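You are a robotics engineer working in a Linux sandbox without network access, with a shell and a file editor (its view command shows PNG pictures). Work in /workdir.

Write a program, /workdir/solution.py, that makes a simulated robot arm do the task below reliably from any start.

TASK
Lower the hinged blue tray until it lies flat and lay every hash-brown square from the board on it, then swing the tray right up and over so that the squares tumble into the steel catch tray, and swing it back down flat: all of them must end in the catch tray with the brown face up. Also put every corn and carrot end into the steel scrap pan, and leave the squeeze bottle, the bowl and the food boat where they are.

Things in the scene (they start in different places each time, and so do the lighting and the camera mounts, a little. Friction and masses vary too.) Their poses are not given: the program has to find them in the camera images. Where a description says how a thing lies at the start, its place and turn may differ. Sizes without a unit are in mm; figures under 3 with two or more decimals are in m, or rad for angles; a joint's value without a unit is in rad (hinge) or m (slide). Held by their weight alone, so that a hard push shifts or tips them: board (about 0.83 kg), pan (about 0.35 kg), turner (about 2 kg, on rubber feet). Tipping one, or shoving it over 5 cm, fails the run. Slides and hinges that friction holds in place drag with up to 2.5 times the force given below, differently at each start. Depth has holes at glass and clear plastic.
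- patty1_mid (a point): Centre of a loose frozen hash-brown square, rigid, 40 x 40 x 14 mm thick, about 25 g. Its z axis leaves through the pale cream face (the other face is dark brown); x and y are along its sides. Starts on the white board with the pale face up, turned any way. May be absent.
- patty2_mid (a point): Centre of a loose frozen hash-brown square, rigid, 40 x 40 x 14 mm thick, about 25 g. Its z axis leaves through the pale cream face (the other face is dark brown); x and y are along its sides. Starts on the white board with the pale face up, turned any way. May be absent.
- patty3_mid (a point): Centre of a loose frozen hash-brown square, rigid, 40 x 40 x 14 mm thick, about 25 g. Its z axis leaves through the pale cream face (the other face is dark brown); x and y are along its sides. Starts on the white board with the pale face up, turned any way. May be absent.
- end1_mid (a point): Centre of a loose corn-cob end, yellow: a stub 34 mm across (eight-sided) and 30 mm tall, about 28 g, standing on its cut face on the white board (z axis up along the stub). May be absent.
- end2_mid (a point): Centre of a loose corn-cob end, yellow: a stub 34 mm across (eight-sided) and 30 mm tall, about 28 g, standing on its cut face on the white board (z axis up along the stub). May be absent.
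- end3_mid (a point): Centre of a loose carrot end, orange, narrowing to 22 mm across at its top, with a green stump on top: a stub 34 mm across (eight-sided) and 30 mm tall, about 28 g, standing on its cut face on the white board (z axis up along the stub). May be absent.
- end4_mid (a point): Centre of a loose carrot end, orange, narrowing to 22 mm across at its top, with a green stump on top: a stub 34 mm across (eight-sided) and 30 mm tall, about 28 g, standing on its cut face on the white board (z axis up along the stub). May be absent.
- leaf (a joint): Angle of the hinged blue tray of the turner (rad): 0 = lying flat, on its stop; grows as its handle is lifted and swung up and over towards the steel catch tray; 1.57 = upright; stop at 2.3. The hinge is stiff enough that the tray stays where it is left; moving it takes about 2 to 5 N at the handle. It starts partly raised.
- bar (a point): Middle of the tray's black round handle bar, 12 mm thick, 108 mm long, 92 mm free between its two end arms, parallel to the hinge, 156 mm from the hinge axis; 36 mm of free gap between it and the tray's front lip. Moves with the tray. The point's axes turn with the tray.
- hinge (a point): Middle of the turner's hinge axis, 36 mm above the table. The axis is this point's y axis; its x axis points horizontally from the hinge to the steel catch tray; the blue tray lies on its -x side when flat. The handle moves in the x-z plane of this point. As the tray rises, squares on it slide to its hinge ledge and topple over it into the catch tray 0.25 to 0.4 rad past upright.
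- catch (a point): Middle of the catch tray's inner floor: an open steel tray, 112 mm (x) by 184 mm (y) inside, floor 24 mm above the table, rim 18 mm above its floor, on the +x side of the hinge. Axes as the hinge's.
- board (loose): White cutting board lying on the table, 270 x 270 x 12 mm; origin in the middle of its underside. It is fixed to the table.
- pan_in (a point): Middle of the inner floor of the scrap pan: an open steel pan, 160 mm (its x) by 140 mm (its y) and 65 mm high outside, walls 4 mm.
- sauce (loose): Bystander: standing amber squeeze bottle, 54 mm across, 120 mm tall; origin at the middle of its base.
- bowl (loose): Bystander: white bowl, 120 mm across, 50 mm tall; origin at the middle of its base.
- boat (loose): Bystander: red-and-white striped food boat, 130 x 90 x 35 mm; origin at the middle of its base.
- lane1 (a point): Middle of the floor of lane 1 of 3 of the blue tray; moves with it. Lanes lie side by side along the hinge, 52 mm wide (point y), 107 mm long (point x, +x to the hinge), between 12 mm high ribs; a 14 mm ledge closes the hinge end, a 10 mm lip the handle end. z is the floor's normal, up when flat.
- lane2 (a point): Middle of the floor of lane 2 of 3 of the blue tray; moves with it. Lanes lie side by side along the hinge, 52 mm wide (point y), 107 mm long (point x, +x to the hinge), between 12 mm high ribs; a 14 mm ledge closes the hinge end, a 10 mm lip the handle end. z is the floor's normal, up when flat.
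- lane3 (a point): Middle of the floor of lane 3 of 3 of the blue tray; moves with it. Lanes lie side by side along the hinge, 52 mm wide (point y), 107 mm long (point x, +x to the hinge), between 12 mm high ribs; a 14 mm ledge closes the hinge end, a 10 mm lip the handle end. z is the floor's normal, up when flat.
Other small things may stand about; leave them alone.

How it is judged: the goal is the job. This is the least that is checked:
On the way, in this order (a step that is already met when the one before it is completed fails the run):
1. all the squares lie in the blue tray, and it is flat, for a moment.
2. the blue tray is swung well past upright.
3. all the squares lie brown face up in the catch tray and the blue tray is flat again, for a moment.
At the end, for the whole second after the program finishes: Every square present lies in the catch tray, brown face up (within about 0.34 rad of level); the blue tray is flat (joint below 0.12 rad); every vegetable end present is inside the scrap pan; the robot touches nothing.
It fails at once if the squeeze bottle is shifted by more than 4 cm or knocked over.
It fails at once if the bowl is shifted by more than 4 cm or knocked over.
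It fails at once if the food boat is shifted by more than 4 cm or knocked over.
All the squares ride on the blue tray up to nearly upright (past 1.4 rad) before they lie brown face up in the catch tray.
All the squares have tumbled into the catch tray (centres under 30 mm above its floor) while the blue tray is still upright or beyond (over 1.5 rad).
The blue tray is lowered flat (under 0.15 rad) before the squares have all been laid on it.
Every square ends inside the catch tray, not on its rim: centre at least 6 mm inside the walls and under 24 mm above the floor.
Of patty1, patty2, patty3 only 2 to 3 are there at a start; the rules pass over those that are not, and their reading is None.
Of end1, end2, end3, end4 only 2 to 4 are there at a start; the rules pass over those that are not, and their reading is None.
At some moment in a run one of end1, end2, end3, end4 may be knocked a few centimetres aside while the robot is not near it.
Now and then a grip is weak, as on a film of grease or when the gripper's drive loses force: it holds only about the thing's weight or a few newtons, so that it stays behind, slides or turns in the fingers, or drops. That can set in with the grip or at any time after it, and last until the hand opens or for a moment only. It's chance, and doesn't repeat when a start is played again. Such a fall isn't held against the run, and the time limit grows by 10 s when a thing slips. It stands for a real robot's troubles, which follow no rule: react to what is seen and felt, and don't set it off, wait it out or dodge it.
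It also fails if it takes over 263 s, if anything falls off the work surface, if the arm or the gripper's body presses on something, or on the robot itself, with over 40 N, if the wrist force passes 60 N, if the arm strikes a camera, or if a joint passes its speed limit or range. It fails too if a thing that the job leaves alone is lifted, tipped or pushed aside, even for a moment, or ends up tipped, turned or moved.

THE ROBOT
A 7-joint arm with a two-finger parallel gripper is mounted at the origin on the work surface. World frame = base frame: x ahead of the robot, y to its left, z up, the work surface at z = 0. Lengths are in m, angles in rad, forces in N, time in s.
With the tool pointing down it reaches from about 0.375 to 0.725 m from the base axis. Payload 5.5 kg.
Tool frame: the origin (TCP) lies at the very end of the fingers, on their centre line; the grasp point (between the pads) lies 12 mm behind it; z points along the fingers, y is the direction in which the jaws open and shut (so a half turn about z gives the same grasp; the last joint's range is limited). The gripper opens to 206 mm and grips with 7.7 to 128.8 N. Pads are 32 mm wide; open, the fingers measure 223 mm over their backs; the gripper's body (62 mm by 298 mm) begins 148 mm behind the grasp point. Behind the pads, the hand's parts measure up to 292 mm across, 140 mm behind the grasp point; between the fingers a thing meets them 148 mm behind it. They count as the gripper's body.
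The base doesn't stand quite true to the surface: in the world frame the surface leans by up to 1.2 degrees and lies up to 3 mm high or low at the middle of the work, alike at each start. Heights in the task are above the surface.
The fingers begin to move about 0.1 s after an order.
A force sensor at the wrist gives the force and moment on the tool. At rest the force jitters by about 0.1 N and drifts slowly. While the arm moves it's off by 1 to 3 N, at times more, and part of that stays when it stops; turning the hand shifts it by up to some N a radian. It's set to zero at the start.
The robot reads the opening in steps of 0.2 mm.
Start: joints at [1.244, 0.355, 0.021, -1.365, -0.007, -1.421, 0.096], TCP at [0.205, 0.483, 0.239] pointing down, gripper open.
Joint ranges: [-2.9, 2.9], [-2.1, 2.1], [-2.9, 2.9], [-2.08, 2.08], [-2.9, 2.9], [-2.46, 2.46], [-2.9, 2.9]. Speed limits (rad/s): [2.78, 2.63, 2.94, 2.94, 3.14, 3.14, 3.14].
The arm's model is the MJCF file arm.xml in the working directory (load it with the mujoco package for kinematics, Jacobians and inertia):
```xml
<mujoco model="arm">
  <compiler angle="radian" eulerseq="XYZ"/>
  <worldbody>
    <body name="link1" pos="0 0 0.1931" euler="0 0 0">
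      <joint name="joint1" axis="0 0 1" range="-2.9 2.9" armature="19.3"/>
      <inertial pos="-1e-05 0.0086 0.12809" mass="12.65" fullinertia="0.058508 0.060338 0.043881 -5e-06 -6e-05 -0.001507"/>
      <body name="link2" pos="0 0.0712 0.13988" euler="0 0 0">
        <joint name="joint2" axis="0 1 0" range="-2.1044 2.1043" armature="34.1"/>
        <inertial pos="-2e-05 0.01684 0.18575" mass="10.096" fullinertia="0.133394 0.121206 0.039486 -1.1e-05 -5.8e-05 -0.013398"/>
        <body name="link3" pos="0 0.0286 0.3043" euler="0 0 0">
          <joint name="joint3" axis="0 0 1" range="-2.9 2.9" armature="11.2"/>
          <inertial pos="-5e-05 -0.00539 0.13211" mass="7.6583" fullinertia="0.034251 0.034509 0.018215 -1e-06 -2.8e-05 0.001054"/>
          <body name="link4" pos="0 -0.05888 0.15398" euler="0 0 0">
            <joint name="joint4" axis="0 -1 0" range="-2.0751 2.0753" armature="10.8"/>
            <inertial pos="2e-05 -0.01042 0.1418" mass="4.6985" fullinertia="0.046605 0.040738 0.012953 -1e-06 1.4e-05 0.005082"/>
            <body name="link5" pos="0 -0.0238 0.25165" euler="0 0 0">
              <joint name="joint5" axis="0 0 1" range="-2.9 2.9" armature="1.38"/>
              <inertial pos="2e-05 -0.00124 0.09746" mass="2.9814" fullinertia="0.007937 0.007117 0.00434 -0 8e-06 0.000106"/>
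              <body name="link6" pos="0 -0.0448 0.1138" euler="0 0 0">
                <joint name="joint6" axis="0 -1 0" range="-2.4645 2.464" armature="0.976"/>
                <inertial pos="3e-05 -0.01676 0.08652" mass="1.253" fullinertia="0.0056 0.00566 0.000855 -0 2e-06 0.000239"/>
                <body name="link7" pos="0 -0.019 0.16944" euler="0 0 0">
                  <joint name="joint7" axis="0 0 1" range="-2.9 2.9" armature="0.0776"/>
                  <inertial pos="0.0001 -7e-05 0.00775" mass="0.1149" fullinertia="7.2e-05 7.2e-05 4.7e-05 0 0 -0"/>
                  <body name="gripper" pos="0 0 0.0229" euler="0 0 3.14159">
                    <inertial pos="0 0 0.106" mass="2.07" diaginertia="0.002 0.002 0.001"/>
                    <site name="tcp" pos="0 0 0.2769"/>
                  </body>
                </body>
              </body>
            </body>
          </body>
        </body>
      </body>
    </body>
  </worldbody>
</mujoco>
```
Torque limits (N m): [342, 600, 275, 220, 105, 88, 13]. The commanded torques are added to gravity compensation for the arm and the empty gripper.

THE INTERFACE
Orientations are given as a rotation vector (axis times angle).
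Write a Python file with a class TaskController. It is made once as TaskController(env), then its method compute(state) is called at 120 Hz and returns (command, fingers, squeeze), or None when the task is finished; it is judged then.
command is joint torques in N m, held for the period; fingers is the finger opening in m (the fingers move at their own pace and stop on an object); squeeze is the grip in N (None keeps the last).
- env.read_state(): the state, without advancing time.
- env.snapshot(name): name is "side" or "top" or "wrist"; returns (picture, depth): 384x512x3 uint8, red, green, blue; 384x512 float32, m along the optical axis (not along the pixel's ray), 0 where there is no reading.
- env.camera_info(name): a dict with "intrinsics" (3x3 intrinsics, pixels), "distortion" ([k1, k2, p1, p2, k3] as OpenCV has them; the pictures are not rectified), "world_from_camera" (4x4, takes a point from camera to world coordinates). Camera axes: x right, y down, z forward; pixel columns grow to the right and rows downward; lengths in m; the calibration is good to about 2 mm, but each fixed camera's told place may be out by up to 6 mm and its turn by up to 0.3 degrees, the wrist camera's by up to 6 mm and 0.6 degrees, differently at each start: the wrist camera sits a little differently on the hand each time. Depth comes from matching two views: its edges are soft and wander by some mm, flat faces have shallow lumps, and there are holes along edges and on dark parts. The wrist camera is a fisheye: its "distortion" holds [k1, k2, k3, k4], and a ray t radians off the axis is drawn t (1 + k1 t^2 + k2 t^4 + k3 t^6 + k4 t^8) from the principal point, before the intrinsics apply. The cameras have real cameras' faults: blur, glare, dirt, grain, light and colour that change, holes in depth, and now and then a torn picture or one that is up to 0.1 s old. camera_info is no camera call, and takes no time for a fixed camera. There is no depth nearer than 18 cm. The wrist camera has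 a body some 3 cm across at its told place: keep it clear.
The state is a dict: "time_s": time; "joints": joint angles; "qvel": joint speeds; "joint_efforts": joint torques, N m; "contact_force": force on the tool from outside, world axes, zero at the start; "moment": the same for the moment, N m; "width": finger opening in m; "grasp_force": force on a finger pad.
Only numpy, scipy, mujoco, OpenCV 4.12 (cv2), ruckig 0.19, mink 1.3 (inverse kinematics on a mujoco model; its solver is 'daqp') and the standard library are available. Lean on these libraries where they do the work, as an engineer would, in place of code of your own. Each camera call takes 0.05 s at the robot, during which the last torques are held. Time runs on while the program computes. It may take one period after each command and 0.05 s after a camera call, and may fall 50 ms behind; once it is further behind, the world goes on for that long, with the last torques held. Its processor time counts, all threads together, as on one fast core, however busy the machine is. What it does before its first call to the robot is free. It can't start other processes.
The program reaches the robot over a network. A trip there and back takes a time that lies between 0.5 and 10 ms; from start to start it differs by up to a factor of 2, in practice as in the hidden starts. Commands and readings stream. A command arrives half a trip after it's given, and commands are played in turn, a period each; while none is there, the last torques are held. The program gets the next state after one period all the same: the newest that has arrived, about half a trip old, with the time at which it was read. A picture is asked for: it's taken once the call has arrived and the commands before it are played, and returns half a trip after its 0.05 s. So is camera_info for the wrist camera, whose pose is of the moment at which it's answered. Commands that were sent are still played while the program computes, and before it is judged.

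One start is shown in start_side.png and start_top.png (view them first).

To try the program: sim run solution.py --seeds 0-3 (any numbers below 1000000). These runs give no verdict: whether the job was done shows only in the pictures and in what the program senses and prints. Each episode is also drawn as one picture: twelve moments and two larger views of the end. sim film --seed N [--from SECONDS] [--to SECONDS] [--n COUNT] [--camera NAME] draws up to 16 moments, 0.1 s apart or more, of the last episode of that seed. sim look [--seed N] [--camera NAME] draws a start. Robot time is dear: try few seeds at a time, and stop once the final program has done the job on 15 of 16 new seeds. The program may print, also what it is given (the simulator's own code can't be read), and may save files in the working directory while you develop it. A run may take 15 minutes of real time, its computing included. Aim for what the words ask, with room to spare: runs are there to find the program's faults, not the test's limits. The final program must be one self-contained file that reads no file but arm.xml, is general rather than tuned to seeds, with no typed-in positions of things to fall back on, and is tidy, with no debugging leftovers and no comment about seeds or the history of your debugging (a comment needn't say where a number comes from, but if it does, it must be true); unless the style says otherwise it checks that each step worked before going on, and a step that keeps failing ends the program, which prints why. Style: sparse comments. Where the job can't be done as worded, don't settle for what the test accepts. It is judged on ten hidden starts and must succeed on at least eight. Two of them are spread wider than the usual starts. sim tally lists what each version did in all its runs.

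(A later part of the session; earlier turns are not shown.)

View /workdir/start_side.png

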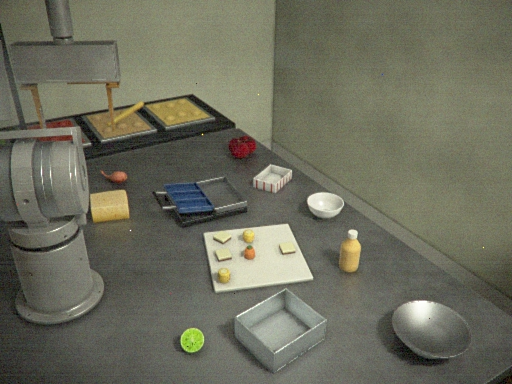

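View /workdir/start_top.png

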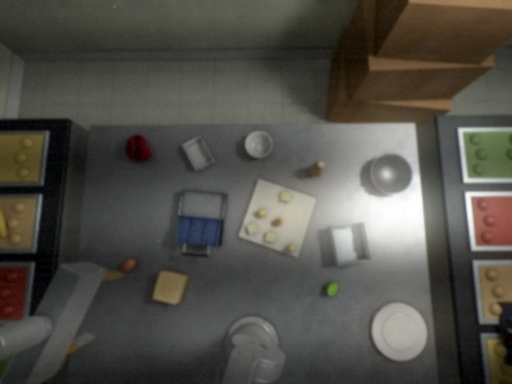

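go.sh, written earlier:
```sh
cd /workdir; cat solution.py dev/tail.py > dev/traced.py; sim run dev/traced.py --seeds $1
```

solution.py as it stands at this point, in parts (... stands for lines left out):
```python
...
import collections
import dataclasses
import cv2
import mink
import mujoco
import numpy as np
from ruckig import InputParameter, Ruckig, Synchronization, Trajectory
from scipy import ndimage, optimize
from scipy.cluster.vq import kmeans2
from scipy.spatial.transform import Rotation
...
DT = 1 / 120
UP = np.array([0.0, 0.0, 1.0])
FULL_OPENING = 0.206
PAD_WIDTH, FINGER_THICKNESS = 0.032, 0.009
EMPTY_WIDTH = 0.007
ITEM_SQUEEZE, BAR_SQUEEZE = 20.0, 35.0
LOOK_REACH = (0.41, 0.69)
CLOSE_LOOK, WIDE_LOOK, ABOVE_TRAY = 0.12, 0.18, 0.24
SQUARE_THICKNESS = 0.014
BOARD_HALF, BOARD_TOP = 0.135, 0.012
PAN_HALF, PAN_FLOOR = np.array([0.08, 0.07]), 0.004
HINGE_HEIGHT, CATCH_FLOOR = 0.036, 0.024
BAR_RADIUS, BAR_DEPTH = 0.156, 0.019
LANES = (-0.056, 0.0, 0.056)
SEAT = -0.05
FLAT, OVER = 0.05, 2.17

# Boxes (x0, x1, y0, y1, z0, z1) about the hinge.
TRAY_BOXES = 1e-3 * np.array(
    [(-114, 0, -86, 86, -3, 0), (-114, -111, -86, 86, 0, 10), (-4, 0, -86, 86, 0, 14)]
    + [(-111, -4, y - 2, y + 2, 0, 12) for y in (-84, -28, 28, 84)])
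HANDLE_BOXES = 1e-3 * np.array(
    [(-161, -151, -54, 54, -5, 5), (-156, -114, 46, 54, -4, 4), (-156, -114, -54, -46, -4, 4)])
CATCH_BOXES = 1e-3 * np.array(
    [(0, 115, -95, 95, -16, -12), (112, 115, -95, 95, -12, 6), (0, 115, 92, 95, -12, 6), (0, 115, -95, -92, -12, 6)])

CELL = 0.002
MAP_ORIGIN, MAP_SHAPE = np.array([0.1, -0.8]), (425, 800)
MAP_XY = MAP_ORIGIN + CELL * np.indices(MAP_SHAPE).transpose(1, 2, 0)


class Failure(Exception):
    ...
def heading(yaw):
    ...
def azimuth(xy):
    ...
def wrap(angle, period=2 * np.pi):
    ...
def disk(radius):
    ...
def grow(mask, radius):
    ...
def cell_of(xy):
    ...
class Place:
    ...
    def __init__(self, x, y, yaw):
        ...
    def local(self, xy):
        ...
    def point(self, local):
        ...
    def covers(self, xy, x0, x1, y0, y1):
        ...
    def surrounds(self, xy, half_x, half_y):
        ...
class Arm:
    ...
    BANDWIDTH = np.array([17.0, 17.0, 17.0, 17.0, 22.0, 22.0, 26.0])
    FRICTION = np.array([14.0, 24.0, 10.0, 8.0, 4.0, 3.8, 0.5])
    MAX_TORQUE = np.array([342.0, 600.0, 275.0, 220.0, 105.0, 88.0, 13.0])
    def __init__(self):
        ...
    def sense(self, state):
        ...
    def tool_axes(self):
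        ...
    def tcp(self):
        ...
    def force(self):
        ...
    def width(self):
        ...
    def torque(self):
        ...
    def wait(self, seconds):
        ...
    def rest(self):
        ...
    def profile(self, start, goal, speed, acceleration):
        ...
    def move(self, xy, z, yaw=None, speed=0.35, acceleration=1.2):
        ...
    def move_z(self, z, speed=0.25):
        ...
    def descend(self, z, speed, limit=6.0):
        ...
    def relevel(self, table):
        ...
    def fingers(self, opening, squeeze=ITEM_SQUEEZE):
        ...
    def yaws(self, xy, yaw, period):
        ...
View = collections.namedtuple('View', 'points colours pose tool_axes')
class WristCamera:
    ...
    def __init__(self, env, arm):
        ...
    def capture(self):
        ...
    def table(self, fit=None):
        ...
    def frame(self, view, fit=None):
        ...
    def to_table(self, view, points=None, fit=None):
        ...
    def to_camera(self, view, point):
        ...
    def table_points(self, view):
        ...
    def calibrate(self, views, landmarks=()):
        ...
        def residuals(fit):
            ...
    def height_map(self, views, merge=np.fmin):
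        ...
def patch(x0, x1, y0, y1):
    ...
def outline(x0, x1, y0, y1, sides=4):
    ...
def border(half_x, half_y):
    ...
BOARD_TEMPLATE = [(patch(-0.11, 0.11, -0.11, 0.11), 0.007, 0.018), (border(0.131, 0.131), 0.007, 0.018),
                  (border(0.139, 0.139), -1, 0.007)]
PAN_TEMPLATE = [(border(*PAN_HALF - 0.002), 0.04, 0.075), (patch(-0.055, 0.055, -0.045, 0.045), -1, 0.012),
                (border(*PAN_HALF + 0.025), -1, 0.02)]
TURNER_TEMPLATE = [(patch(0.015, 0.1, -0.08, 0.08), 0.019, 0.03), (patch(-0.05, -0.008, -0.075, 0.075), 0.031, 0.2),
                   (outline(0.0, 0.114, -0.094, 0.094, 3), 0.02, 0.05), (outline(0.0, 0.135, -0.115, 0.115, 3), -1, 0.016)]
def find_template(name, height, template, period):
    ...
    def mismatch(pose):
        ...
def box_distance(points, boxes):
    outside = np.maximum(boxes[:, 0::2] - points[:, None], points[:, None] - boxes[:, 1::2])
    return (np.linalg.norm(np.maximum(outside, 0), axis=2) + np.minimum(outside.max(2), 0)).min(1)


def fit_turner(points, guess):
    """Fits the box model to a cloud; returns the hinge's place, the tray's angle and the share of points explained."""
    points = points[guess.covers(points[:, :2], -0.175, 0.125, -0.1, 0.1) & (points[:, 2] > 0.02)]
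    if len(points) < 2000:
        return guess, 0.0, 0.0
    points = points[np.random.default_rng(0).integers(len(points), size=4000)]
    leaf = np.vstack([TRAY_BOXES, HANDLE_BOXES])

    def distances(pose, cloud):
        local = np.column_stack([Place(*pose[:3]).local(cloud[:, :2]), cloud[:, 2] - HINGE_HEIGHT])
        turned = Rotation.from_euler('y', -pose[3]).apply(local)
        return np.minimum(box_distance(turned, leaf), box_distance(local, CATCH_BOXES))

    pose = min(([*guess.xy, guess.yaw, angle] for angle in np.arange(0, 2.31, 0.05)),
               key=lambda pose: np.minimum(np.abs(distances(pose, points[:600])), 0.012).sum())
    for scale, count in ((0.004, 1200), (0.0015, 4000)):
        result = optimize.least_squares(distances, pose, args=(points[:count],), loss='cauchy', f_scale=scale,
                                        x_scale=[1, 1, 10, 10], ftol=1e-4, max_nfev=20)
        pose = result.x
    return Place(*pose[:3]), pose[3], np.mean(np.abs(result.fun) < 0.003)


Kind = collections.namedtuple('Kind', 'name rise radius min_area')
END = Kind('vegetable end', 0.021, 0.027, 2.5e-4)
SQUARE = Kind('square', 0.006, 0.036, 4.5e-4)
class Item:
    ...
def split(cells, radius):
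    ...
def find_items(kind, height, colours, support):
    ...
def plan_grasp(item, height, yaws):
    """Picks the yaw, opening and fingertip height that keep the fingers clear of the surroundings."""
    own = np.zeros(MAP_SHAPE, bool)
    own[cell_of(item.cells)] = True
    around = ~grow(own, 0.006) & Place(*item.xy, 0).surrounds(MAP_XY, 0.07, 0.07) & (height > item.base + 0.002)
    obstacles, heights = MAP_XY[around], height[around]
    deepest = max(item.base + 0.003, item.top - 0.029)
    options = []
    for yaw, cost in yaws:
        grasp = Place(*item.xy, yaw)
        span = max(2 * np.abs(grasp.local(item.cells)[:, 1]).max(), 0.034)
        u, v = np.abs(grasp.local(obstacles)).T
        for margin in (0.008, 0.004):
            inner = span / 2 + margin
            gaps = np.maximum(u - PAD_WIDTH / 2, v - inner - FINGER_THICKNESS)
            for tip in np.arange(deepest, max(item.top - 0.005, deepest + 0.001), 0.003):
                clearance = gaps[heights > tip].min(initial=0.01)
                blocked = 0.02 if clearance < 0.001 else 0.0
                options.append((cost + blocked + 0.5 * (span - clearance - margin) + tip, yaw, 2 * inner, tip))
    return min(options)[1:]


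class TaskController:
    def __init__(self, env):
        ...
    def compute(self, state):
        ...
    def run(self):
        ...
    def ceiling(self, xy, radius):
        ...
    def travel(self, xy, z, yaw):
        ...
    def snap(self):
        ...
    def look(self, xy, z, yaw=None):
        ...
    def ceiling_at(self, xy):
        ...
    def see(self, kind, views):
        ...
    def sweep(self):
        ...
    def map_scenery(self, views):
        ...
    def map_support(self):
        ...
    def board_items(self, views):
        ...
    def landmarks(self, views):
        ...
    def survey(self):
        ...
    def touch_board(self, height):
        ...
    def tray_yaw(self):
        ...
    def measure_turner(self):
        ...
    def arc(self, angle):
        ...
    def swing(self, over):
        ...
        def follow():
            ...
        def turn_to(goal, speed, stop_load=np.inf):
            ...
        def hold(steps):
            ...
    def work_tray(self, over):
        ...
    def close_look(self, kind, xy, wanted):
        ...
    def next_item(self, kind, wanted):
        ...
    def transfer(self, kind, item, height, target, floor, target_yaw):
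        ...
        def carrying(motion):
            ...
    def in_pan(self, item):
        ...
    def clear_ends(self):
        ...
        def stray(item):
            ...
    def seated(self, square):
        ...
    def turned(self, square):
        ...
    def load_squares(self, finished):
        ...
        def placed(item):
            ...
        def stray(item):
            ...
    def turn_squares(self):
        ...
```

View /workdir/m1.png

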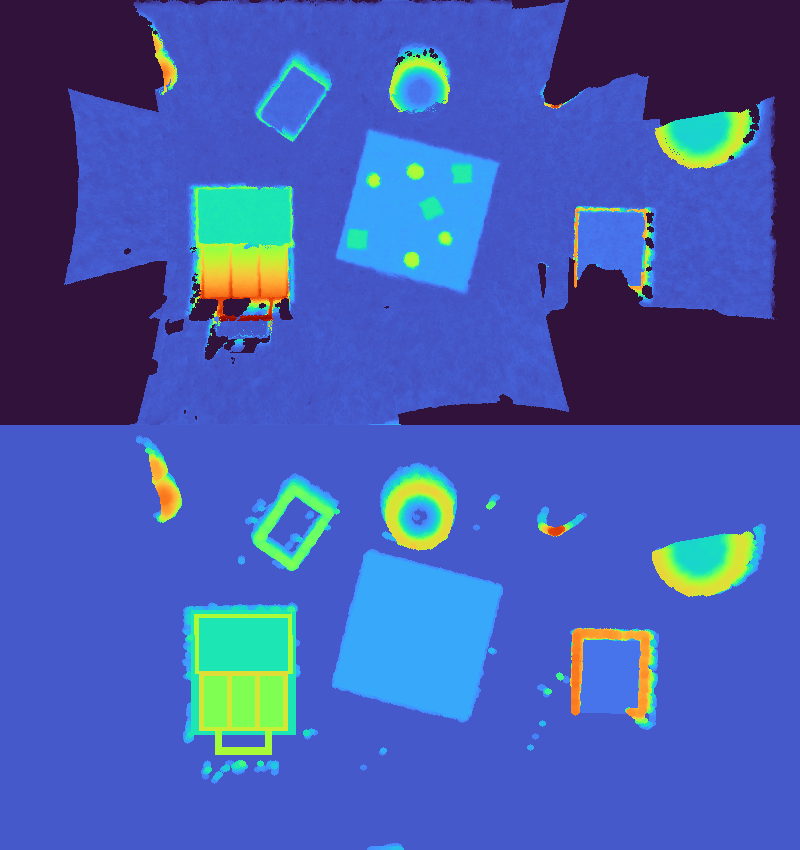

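```bash
cd /workdir; python - <<'E'
s=open('solution.py').read()
s=s.replace("(-114, 0, -86, 86, -3, 0)","(-114, 0, -86, 86, 0, 0)").replace("(0, 115, -95, 95, -16, -12)","(0, 115, -95, 95, -12, -12)")
s=s.replace("return (np.linalg.norm(np.maximum(outside, 0), axis=2) + np.minimum(outside.max(2), 0)).min(1)","return np.linalg.norm(np.maximum(outside, 0), axis=2).min(1)")
s=s.replace("np.minimum(np.abs(distances(pose, points[:600])), 0.012)","np.minimum(distances(pose, points[:600]), 0.012)").replace("np.mean(np.abs(result.fun) < 0.003)","np.mean(result.fun < 0.003)")
s=s.replace("""    around = ~grow(own, 0.006) & Place(*item.xy, 0).surrounds(MAP_XY, 0.07, 0.07) & (height > item.base + 0.002)
""","""    distance = np.linalg.norm(MAP_XY - item.xy, axis=2)
    around = ~grow(own, 0.006) & (distance > 0.025) & (distance < 0.07) & (height > item.base + 0.004)
""")
open('solution.py','w').write(s)
E
python dev/off.py | tail -11; bash dev/go.sh 1
```

```text
[ 0.4295 -0.025 ] 0.4071574637382036 0.0421514 0.012 [110.5 104.   64.5] False False 200 (np.float64(2.7633519539305484), 0.05, np.float64(0.015000000596046448))
[ 0.4701 -0.0914] 0.399734315172601 0.044057768 0.012 [63. 56. 36.] False False 139 (np.float64(0.399734315172601), 0.05, np.float64(0.015057768672704697))
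[0.5875 0.049 ] 0.07974707482306714 0.044009883 0.012 [71.5 64.  39. ] False False 128 (np.float64(0.07974707482306714), 0.05, np.float64(0.015009883791208267))
[ 0.6054 -0.0317] 0.214214681831862 0.042254172 0.012 [101.  93.  54.] False False 215 (np.float64(0.214214681831862), 0.05, np.float64(0.015000000596046448))
[0.4688 0.0865] -0.04563592609130647 0.026134653 0.012 [130.  128.5 103. ] True False 450 (np.float64(-0.04563592609130647), np.float64(0.06023408289991768), np.float64(0.015000000596046448))
[ 0.5323 -0.0635] 0.44063336854007995 0.025716944 0.012 [101. 101.  84.] True False 408 (np.float64(2.0114296953349764), np.float64(0.05760771147828102), np.float64(0.015000000596046448))
[ 0.6027 -0.1252] 0.045955359702808014 0.02593237 0.012 [103. 103.  85.] True False 390 (np.float64(0.045955359702808014), np.float64(0.05790761356105482), np.float64(0.015000000596046448))
[0.4596 0.3095] 6.2977821460863685 (np.float64(0.30202000958828285), np.float64(0.97575)) 0.07230710983276367
[0.4595 0.3094] 6.298233326387306 (np.float64(0.30460594576100414), np.float64(0.98075)) 0.08498978614807129
[0.4599 0.3095] 6.295390214912296 (np.float64(0.3011335433951445), np.float64(0.99)) 0.12588095664978027
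[0.4588 0.3094] 6.295509788126787 (np.float64(0.3058108354237986), np.float64(0.982)) 0.10545063018798828
seed 1: stopped at 160.03 s: the program stopped with an error, or used up its computing time (160.03 s, 3.27 s of it while the program computed)
  peaks (forces smoothed over 0.04 s; joint_speed as a share of its limit): {'wrist_N': 15.67, 'joint_speed': 0.57}
  printed:
    Traceback (most recent call last):
      File "/workdir/dev/traced.py", line 952, in compute
        pickle.dump(dict(log=np.array(s.log),ev=_ev,views=_views,fit=s.camera.fit,lift=s.camera.lift,board=pl(s.board),pan=pl(s.pan),hinge=pl(s.hinge),support=s.support,scenery=s.scenery,pale=s.pale),open(f,'wb')); _print(f)
        ~~~~~~~~~~~^^^^^^^^^^^^^^^^^^^^^^^^^^^^^^^^^^^^^^^^^^^^^^^^^^^^^^^^^^^^^^^^^^^^^^^^^^^^^^^^^^^^^^^^^^^^^^^^^^^^^^^^^^^^^^^^^^^^^^^^^^^^^^^^^^^^^^^^^^^^^^^^^^^^^^^^^^^^^^^^^^^^^^^^^^^^^^^^^^^^^^^^^^^^^^^^^^
    OSError: [Errno 27] File too large
    [  15.8] Found 3 squares and 4 vegetable ends.
    [  23.2] fit [ 0.0033  0.0028 -0.0027  0.0019  0.0049 -0.0179 -0.0025  0.0002] lift 0.0001 board [ 0.526  -0.0355] pan [ 0.4514 -0.4279]
    [  26.6] turner [0.46   0.3096] 6.3004 0.305 0.96
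    [  36.5] turner [0.4676 0.3089] 6.309 0.023 0.97
    [  89.7] Lost hold of a square; looking for it.
    [ 143.8] turner [0.4723 0.3088] 6.3144 0.719 0.83
    [ 143.8] The tray stands at 0.72 rad; gripping it again.
    [ 154.2] turner [0.4798 0.3082] 6.3192 0.032 0.85
    [ 159.1] Done: the squares are turned and the ends are in the pan.
seed 1 drawn, picture: /workdir/pics/film_3_1.png
1 run
```

View /workdir/pics/film_3_1.png

```bash
cd /workdir; ls -la data; python - <<'E'
import pickle,glob,io,numpy as np
f=glob.glob('data/r_*')[0]
class U(pickle._Unpickler): pass
u=U(open(f,'rb'))
try: u.load()
except Exception as e: print(repr(e))
st=[s for s in u.metastack if len(s)>=4 and isinstance(s[0],str) and s[0]=='log'][0]
pickle.dump(dict(log=st[1],ev=st[3]),open('data/first.pkl','wb'))
for e in st[3]:
    if e[1][0]=='see':
        print(round(e[0],1),'see',e[1][1])
        for i in e[1][2]: print('      ',*i)
    else: print(round(e[0],1),*e[1])
E
```

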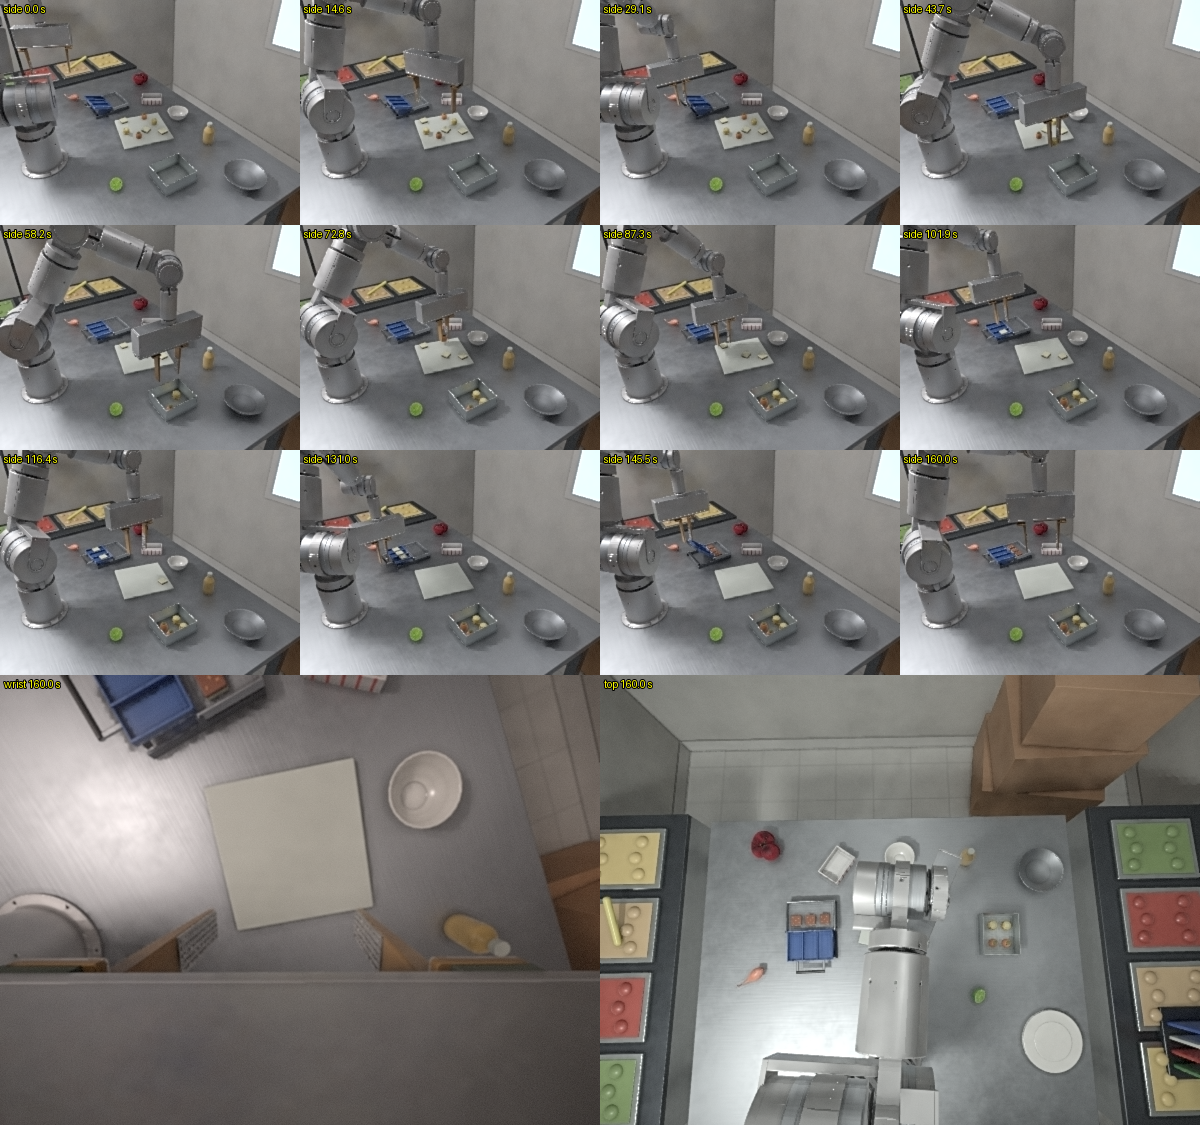

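```text
total 98476
drwxr-xr-x 2 agent agent     4096 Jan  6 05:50 .
drwxr-xr-x 5 agent agent     4096 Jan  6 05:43 ..
-rw-r--r-- 1 agent agent  4130829 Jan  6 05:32 p0.pkl
-rw-r--r-- 1 agent agent 67108864 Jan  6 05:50 r_14629_4557.pkl
-rw-r--r-- 1 agent agent 29588288 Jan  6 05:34 s0_2514.pkl
EOFError()
15.8 Found 3 squares and 4 vegetable ends.
23.2 fit [ 0.00327461  0.00284384 -0.00270404  0.00191721  0.00490013 -0.01790253
 -0.00250217  0.00015976] lift 0.0001 board [ 0.52598745 -0.03549907] pan [ 0.45135617 -0.42791166]
26.6 turner [0.45999413 0.30964197] 6.3004 0.305 0.96
26.6 swing False False 33.0417 [0.45999413 0.30964197] 6.300383346177709
36.5 turner [0.46755491 0.30894818] 6.309 0.023 0.97
38.9 see vegetable end
       [ 0.4294 -0.0247] -0.52 0.012 0.0428 [103.  95.  55.] False False 232 [-0.0467 -0.3325]
       [ 0.4699 -0.0902] 0.45 0.012 0.0447 [71. 60. 40.] False False 157 [-0.008  -0.3991]
       [0.5864 0.0508] 0.7 0.012 0.0449 [75. 67. 40.] False False 146 [ 0.1121 -0.2611]
       [ 0.6059 -0.0315] 0.58 0.012 0.0428 [114. 103.  60.] False False 238 [ 0.1295 -0.3439]
38.9 transfer vegetable end [ 0.42943103 -0.02468966] True 47.0167
48.5 see vegetable end
       [ 0.4309 -0.0324] 0.06 0.012 0.0444 [73.  65.5 43. ] False False 166 [-0.0455 -0.3403]
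       [ 0.6058 -0.0318] -0.02 0.012 0.0429 [114. 103.  58.] False False 227 [ 0.1294 -0.3442]
49.4 see vegetable end
       [ 0.4309 -0.0322] 0.43 0.012 0.0443 [67. 58. 38.] False False 168 [-0.0455 -0.3401]
       [0.5872 0.0509] -0.67 0.012 0.0444 [75. 68. 39.] False False 162 [ 0.113 -0.261]
       [ 0.6061 -0.0308] -0.34 0.012 0.0426 [112. 101.  59.] False False 231 [ 0.1298 -0.3432]
49.4 transfer vegetable end [ 0.43088095 -0.03220238] True 57.6917
59.3 see vegetable end
       [0.5871 0.0498] -0.01 0.012 0.0445 [80. 70. 44.] False False 160 [ 0.1128 -0.2621]
       [ 0.606  -0.0326] 0.46 0.012 0.0429 [106.  98.  56.] False False 234 [ 0.1296 -0.345 ]
59.3 transfer vegetable end [ 0.60602564 -0.0325641 ] True 67.5833
69.6 see vegetable end
       [0.5875 0.0497] 0.47 0.012 0.0445 [69.5 60.  38. ] False False 175 [ 0.1132 -0.2623]
69.6 transfer vegetable end [0.58746286 0.04965714] True 77.9917
80.9 see vegetable end
       [ 0.4171 -0.4013] 0.27 0.004 0.0366 [76.5 62.  44. ] False False 150 [-0.0687 -0.7087]
       [ 0.4168 -0.4526] -0.42 0.004 0.0366 [79. 66. 46.] False False 154 [-0.0703 -0.76  ]
       [ 0.4842 -0.4548] 0.32 0.004 0.0347 [106.  99.  61.] False False 213 [-0.003 -0.764]
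       [ 0.4856 -0.4025] -0.22 0.004 0.0345 [99.  93.  56.5] False False 223 [-3.000e-04 -7.117e-01]
80.9 see vegetable end
       [ 0.4171 -0.4013] 0.27 0.004 0.0366 [76.5 62.  44. ] False False 150 [-0.0687 -0.7087]
       [ 0.4168 -0.4526] -0.42 0.004 0.0366 [79. 66. 46.] False False 154 [-0.0703 -0.76  ]
       [ 0.4842 -0.4548] 0.32 0.004 0.0347 [106.  99.  61.] False False 213 [-0.003 -0.764]
       [ 0.4856 -0.4025] -0.22 0.004 0.0345 [99.  93.  56.5] False False 223 [-3.000e-04 -7.117e-01]
82.6 see square
84.6 see square
       [0.4709 0.0842] -0.07 0.012 0.0264 [105. 102.  83.] True False 428 [-0.0025 -0.2247]
89.7 Lost hold of a square; looking for it.
84.6 transfer square [0.4708972 0.0842243] False 89.6583
91.0 see square
93.0 see square
       [0.4719 0.0843] -0.1 0.012 0.0264 [106. 103.  84.] True False 425 [-0.0015 -0.2247]
93.0 transfer square [0.47186824 0.08431059] True 102.2583
102.9 see square
       [0.4186 0.2521] 0.06 0.036 0.0514 [110. 109.  88.] True False 456 [-0.0504 -0.0555]
105.3 see square
       [ 0.5324 -0.0638] 0.41 0.012 0.0263 [104. 104.  86.] True False 423 [ 0.0552 -0.3743]
       [ 0.6037 -0.1225] 0.01 0.012 0.0264 [108. 108.  89.] True False 366 [ 0.125  -0.4348]
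105.3 transfer square [ 0.53237825 -0.06383924] True 114.4083
115.4 see square
       [0.4139 0.3641] 0.01 0.036 0.0513 [114. 113.  90.] True False 443 [-0.0522  0.0565]
       [0.4187 0.2513] 0.05 0.036 0.0512 [110. 109.  88.] True False 443 [-0.0503 -0.0564]
118.0 see square
       [ 0.6015 -0.1259] 0.06 0.012 0.0264 [112. 114.  95.] True False 423 [ 0.1227 -0.4381]
118.0 transfer square [ 0.60150827 -0.12588652] True 126.9583
127.8 see square
       [0.4166 0.3087] 0.08 0.036 0.0513 [114. 113.  90.] True False 443 [-0.051  0.001]
       [0.4141 0.3644] 0.02 0.036 0.0513 [115. 114.  91.] True False 451 [-0.052   0.0568]
       [0.4184 0.2516] 0.1 0.036 0.0512 [111. 110.  88.] True False 449 [-0.0506 -0.0561]
127.8 swing True True 140.9 [0.46755491 0.30894818] 6.308995023373479
143.8 turner [0.47225562 0.30876167] 6.3144 0.719 0.83
143.8 The tray stands at 0.72 rad; gripping it again.
143.8 swing False False 150.65 [0.47225562 0.30876167] 6.314387498288112
154.2 turner [0.47978996 0.30822308] 6.3192 0.032 0.85
154.2 see square
       [0.5218 0.3113] 0.02 0.024 0.0383 [65. 43. 34.] True False 395 [0.042  0.0015]
       [0.5201 0.3668] 0.03 0.024 0.0382 [67. 44. 34.] True False 404 [0.0424 0.0571]
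       [0.524 0.255] 0.03 0.024 0.0383 [62.5 43.  34. ] True False 410 [ 0.0423 -0.0548]
       [0.8481 0.5578] -0.1 0.0 0.0491 [0. 0. 0.] False True 386 [0.3771 0.2361]
       [0.8078 0.5368] -0.65 0.0 0.0593 [39. 19. 21.] False False 496 [0.336  0.2166]
159.1 see vegetable end
       [ 0.4167 -0.4533] -0.54 0.004 0.0366 [82. 69. 47.] False False 155 [-0.0905 -0.7588]
       [ 0.417 -0.401] 0.1 0.004 0.0367 [80. 65. 44.] False False 143 [-0.0883 -0.7065]
       [ 0.4838 -0.4552] 0.4 0.004 0.0345 [108. 101.  62.] False False 222 [-0.0235 -0.763 ]
       [ 0.4859 -0.4019] -0.12 0.004 0.0345 [101.  97.  58.] False False 229 [-0.0194 -0.7099]
159.1 see vegetable end
       [ 0.4167 -0.4533] -0.54 0.004 0.0366 [82. 69. 47.] False False 155 [-0.0905 -0.7588]
       [ 0.417 -0.401] 0.1 0.004 0.0367 [80. 65. 44.] False False 143 [-0.0883 -0.7065]
       [ 0.4838 -0.4552] 0.4 0.004 0.0345 [108. 101.  62.] False False 222 [-0.0235 -0.763 ]
       [ 0.4859 -0.4019] -0.12 0.004 0.0345 [101.  97.  58.] False False 229 [-0.0194 -0.7099]
159.1 Done: the squares are turned and the ends are in the pan.
```

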